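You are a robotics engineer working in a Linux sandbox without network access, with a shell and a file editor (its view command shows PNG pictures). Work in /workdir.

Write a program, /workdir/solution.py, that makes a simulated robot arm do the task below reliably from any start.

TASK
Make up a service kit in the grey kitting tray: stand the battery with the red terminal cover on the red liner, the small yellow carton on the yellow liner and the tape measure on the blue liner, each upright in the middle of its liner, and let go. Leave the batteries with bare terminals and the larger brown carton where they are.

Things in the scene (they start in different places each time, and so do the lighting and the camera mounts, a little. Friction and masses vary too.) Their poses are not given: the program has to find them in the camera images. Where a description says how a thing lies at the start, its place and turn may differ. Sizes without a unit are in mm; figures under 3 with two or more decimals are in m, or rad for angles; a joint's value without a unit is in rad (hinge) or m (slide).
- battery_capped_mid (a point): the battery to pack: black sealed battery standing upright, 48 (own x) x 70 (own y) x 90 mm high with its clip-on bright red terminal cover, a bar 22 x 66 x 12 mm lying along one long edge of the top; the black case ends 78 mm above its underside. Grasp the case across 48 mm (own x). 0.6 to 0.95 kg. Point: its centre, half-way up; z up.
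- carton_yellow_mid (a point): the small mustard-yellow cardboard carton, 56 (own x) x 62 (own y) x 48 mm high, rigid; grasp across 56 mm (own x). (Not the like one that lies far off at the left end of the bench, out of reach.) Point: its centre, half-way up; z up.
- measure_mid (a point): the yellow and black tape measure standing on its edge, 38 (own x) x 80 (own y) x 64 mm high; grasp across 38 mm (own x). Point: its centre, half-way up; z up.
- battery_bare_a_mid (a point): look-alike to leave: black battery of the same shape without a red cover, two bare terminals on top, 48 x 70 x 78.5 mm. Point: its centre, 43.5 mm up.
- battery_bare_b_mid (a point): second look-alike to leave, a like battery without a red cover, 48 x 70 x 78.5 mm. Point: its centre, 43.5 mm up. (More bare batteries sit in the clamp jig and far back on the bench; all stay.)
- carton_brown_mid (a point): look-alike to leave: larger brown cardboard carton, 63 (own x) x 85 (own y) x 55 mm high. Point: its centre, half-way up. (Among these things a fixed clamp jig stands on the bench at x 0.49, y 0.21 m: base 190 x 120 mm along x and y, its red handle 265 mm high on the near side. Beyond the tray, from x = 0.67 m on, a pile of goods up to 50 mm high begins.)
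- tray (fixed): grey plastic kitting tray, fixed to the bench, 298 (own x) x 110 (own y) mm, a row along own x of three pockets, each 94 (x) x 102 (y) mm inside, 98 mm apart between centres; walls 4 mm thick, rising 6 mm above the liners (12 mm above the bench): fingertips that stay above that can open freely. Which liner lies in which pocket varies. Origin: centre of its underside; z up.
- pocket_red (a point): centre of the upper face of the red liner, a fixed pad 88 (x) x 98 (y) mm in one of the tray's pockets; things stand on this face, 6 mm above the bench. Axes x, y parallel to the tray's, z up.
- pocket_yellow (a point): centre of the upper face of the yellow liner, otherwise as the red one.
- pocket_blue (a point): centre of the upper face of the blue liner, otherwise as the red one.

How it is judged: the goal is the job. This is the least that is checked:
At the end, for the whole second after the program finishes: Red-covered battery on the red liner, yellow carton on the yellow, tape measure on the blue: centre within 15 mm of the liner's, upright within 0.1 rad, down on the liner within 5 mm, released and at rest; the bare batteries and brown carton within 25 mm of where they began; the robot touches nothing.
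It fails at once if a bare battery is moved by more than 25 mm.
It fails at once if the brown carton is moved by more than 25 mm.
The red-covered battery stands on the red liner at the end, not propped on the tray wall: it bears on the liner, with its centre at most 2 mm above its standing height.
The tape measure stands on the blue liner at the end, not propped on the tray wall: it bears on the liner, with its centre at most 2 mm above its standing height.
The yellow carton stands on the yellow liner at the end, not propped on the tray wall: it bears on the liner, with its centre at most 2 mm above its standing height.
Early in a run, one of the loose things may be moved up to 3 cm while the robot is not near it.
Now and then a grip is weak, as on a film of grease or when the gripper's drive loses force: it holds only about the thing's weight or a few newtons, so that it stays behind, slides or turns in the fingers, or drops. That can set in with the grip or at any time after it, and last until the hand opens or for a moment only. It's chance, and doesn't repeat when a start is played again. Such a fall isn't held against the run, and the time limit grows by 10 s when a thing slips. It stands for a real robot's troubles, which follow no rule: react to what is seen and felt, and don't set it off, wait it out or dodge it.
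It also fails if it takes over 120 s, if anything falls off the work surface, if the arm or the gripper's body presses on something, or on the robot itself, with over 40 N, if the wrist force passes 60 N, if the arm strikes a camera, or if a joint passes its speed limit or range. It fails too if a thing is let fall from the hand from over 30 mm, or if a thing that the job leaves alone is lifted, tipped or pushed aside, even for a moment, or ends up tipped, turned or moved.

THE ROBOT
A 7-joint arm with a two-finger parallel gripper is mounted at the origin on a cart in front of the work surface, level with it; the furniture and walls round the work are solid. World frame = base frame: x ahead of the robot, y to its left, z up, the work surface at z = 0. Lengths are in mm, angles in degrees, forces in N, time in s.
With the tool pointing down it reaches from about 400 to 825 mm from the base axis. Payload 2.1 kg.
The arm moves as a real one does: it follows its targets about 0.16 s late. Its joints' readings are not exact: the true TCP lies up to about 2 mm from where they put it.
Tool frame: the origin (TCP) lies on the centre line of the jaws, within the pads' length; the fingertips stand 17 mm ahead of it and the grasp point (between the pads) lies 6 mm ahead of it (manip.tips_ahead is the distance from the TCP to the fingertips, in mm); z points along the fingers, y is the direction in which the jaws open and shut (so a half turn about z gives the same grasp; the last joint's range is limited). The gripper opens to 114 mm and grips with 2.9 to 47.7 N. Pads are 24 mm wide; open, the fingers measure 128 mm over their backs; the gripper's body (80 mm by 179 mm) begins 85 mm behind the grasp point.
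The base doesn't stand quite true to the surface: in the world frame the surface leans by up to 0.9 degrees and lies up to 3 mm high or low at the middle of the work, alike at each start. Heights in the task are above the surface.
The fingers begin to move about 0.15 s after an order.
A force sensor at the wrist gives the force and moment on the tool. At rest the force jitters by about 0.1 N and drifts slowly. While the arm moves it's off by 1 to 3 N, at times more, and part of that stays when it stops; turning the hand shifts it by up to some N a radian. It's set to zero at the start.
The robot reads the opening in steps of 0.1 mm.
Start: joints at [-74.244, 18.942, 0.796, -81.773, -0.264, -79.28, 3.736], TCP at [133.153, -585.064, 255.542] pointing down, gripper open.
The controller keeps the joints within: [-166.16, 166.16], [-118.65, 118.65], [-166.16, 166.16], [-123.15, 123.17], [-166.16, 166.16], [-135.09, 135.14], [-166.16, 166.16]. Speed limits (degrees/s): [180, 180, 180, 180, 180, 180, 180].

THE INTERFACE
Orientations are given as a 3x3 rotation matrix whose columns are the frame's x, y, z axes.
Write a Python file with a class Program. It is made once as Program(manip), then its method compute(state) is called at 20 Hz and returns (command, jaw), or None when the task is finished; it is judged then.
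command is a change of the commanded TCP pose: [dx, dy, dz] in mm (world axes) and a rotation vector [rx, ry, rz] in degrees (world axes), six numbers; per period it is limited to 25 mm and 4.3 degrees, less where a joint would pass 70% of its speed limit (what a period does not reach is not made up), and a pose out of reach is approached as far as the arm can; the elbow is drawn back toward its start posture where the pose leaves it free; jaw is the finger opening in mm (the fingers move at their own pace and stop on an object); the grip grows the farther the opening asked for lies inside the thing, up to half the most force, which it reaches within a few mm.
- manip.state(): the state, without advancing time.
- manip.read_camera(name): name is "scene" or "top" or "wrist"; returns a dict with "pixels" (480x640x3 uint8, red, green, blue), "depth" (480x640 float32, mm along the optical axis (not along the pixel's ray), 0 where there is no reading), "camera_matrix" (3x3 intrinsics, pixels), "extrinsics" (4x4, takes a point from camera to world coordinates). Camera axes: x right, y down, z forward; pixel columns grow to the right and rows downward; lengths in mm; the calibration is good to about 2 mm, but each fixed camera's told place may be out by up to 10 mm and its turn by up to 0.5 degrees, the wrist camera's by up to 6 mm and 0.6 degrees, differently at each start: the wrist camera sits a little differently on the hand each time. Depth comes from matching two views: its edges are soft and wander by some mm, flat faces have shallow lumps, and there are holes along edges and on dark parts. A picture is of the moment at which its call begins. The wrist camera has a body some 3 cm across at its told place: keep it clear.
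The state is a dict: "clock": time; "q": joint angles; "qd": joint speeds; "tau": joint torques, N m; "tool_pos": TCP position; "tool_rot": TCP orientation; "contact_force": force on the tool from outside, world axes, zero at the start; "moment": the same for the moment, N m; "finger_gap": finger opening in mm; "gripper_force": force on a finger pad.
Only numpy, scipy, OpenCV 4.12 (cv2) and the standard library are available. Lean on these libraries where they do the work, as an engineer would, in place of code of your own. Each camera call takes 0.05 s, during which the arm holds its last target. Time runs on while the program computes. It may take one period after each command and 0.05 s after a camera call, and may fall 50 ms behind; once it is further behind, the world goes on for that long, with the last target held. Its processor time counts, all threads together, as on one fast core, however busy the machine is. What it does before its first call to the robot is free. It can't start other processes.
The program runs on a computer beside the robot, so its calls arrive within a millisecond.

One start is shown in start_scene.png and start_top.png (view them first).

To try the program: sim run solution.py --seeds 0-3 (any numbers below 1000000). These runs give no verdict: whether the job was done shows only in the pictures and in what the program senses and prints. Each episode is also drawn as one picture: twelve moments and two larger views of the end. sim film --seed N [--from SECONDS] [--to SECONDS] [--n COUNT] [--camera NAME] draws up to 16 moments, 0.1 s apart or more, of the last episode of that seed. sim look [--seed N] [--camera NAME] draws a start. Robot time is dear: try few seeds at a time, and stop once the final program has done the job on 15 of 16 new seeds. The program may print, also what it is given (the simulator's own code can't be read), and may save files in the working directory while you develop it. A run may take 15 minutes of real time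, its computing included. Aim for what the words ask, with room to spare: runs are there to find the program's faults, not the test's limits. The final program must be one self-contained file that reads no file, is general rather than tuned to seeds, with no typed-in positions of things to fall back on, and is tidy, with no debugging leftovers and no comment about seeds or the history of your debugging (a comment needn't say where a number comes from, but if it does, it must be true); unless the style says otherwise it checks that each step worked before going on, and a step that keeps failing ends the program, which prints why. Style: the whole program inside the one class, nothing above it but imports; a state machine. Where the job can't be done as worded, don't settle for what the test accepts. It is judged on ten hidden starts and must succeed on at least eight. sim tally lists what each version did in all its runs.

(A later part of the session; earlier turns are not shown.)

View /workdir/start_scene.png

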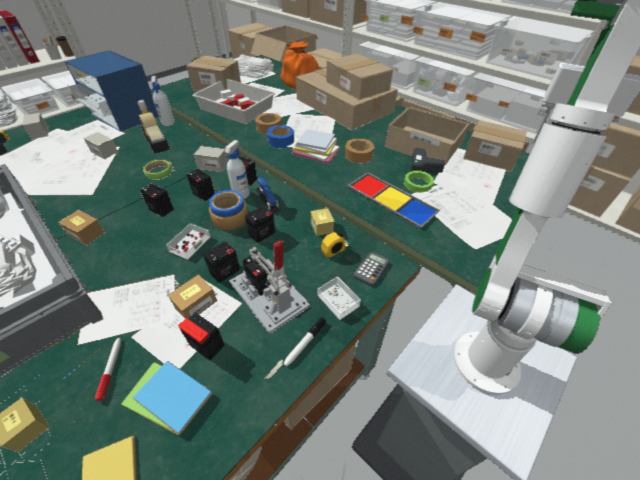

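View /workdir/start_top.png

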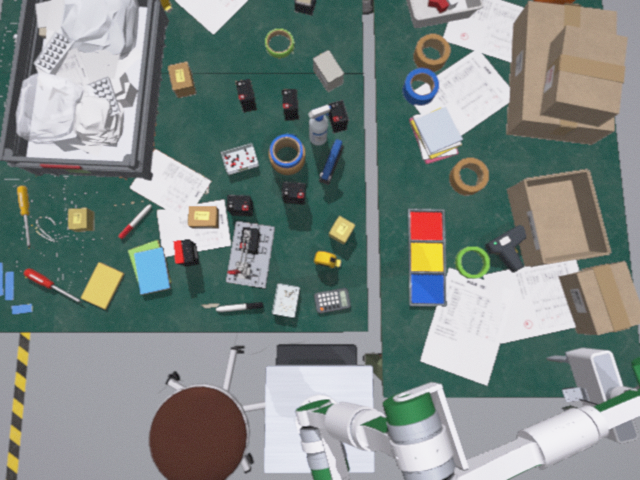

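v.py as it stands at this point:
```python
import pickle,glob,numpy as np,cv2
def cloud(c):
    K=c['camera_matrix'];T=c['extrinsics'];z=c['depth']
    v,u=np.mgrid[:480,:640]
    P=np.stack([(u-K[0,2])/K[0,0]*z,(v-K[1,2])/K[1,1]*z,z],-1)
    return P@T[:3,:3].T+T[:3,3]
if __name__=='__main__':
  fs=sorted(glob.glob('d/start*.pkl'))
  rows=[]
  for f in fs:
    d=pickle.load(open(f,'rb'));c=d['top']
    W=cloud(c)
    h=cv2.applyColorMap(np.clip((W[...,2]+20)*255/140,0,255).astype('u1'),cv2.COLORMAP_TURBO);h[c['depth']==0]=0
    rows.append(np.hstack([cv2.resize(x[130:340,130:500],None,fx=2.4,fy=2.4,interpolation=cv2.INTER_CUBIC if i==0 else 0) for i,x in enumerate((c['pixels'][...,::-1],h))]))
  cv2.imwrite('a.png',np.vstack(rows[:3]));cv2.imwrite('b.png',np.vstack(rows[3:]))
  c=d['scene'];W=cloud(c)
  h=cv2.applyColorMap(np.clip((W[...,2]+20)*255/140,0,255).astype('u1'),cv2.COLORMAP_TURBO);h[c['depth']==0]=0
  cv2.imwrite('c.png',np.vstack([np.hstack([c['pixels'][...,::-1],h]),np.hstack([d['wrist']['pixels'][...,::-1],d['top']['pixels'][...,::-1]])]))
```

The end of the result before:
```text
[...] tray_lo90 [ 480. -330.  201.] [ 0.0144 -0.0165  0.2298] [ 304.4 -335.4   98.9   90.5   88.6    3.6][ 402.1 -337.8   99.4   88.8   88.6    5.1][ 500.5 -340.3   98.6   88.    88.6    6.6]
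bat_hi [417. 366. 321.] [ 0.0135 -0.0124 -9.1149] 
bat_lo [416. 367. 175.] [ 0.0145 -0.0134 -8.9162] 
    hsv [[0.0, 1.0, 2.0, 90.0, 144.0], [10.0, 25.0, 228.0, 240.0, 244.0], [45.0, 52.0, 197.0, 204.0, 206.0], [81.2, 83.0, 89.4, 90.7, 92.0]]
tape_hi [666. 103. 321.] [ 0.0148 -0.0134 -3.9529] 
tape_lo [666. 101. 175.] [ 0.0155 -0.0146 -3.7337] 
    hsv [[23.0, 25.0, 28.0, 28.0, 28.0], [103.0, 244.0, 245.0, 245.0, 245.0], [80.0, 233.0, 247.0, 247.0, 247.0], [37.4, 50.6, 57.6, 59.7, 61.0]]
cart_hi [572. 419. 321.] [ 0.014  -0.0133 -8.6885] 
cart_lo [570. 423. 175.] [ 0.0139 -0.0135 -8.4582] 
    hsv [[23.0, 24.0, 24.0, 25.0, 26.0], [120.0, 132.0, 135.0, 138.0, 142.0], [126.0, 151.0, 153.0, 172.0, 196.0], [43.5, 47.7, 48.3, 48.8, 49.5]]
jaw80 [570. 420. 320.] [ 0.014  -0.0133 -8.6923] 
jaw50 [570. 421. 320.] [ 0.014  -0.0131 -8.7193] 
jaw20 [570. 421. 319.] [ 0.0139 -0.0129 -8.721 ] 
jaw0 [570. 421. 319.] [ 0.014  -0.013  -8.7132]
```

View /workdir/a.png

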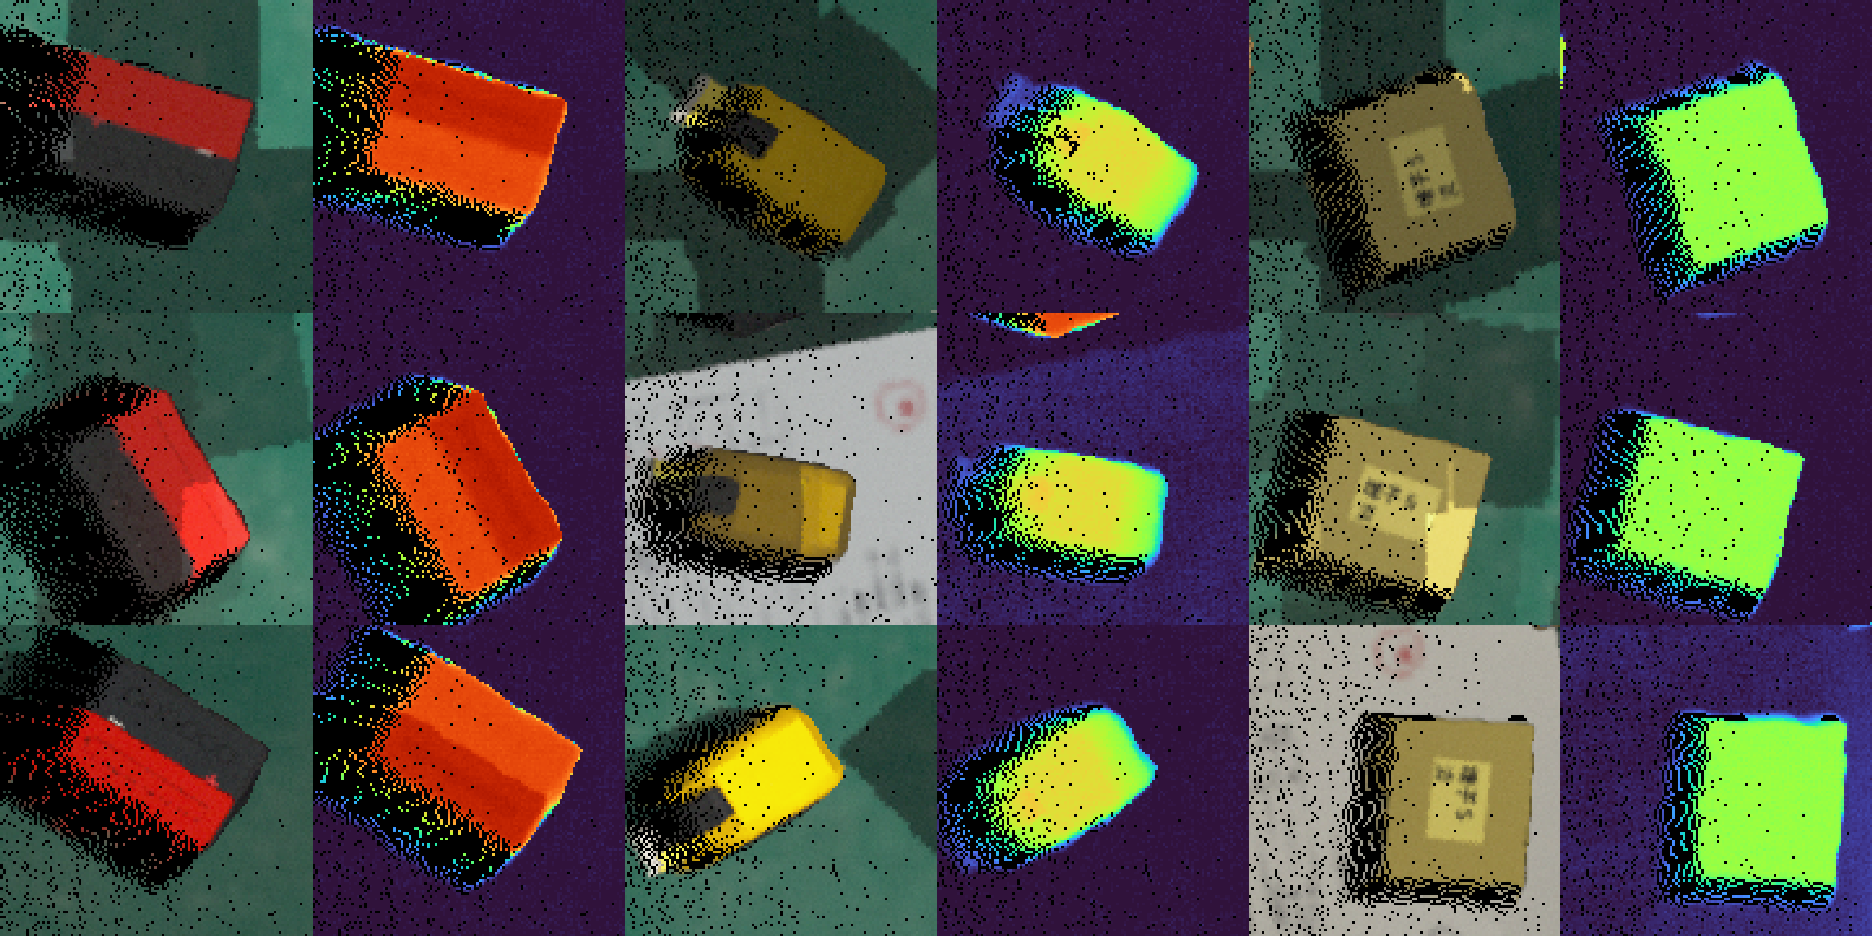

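```bash
cd /workdir; cat > v5.py <<'E'
import pickle,glob,numpy as np,cv2
from v import cloud
np.set_printoptions(suppress=True,linewidth=200)
fs=sorted(glob.glob('d/w_*.pkl'))
def good(c):
    z=c['depth'];k=np.ones((3,3),'u1');return (z>0)&(cv2.dilate(z,k)-cv2.erode(np.where(z>0,z,9999).astype('f4'),k)<.015*z)
def plot(a,b,col,sz=(130,130),s=3):
    im=np.full((sz[1]*s,sz[0]*s,3),255,'u1')
    for g in range(0,max(sz),10): im[:,g*s:g*s+1]=200;im[g*s:g*s+1]=200
    i=(b*s).astype(int);j=(a*s).astype(int);m=(i>=0)&(j>=0)&(i<sz[1]*s-1)&(j<sz[0]*s-1)
    for di in(0,1):
        for dj in (0,1): im[i[m]+di,j[m]+dj]=col[m][:,::-1]
    return im
rows=[]
for f in fs:
    d=pickle.load(open(f,'rb'));S={n:(c,st) for n,c,st in d['shots']};row=[]
    for n in('tray_hi','jaw50'):
        c,st=S[n];W=cloud(c);T=(W-st['tool_pos'])@st['tool_rot'];m=good(c)&(T[...,2]<40);t=T[m]
        print(n,'min depth',c['depth'][m].min(),'tip',np.percentile(t[:,2],[99,99.7,99.9,100]).round(1),'body',np.median(T[470:,200:440].reshape(-1,3),0).round(1))
        if n=='jaw50': row.append(plot(t[:,1]+100,t[:,2]+100,c['pixels'][m],(200,130)))
    c,st=S['tape_lo'];W=cloud(c);ok=good(c);R=W-st['tool_pos'];near=ok&(np.hypot(R[...,0],R[...,1])<62)&(W[...,2]<100)
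    q=W[near];col=c['pixels'][near];h=q[:,2]-np.percentile(q[:,2],25);top=q[h>35,:2];ce=top.mean(0);e=np.linalg.eigh(np.cov(top.T))[1];u=(q[:,:2]-ce)@e
    m=h>3;row+=[plot(u[m,1]+60,100-h[m],col[m]),plot(u[m,1]+60,u[m,0]+60,col[m])]
    print(' tape',np.percentile(u[h>35],[0.5,99.5],axis=0).round(1).tolist())
    c,st=S['bat_lo'];W=cloud(c);ok=good(c);R=W-st['tool_pos'];near=ok&(np.hypot(R[...,0],R[...,1])<62)&(W[...,2]<110)
    q=W[near];col=c['pixels'][near];h=q[:,2]-np.percentile(q[:,2],15);top=q[h>70,:2];ce=top.mean(0);e=np.linalg.eigh(np.cov(top.T))[1];u=(q[:,:2]-ce)@e
    m=h>3;row+=[plot(u[m,0]+60,100-h[m],col[m])];print(' bat',cv2.minAreaRect(top.astype('f4')))
    rows.append(np.hstack(row))
cv2.imwrite('a.png',np.vstack(rows))
c=S['jaw50'][0]['pixels'];cv2.imwrite('b.png',cv2.resize(pickle.load(open(fs[1],'rb'))['scene']['pixels'][200:400,100:400,::-1],None,fx=4,fy=4,interpolation=cv2.INTER_CUBIC))
E
python3 v5.py
```

View /workdir/a.png

View /workdir/b.png

```text
tray_hi min depth 64.751785 tip [5.3 7.  7.7 9.9] body [  23.9  -17.  -107.1]
jaw50 min depth 65.05581 tip [-1.4  4.9  7.2  8.2] body [  23.8  -17.  -107.2]
 tape [[-16.2, -29.4], [14.9, 23.8]]
 bat ((545.9439086914062, -74.1185073852539), (64.85103607177734, 45.506126403808594), 74.20263671875)
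tray_hi min depth 63.9973 tip [10.8 13.5 14.9 15.9] body [  24.7  -16.9 -107.9]
jaw50 min depth 64.17209 tip [ 2.7  9.3 12.8 13.8] body [  24.6  -17.  -107.9]
 tape [[-24.2, -28.7], [29.9, 66.6]]
 bat ((622.1503295898438, 51.517330169677734), (63.35118865966797, 43.65979766845703), 30.936275482177734)
tray_hi min depth 71.00638 tip [ 8.1 10.1 10.7 12.1] body [  18.8  -17.  -101.9]
jaw50 min depth 71.07431 tip [ 1.5  8.7 11.1 26. ] body [  18.7  -17.1 -101.9]
 tape [[-15.3, -28.8], [16.0, 22.9]]
 bat ((404.9761047363281, 371.8709716796875), (66.72505950927734, 45.14508056640625), 57.10197448730469)
```

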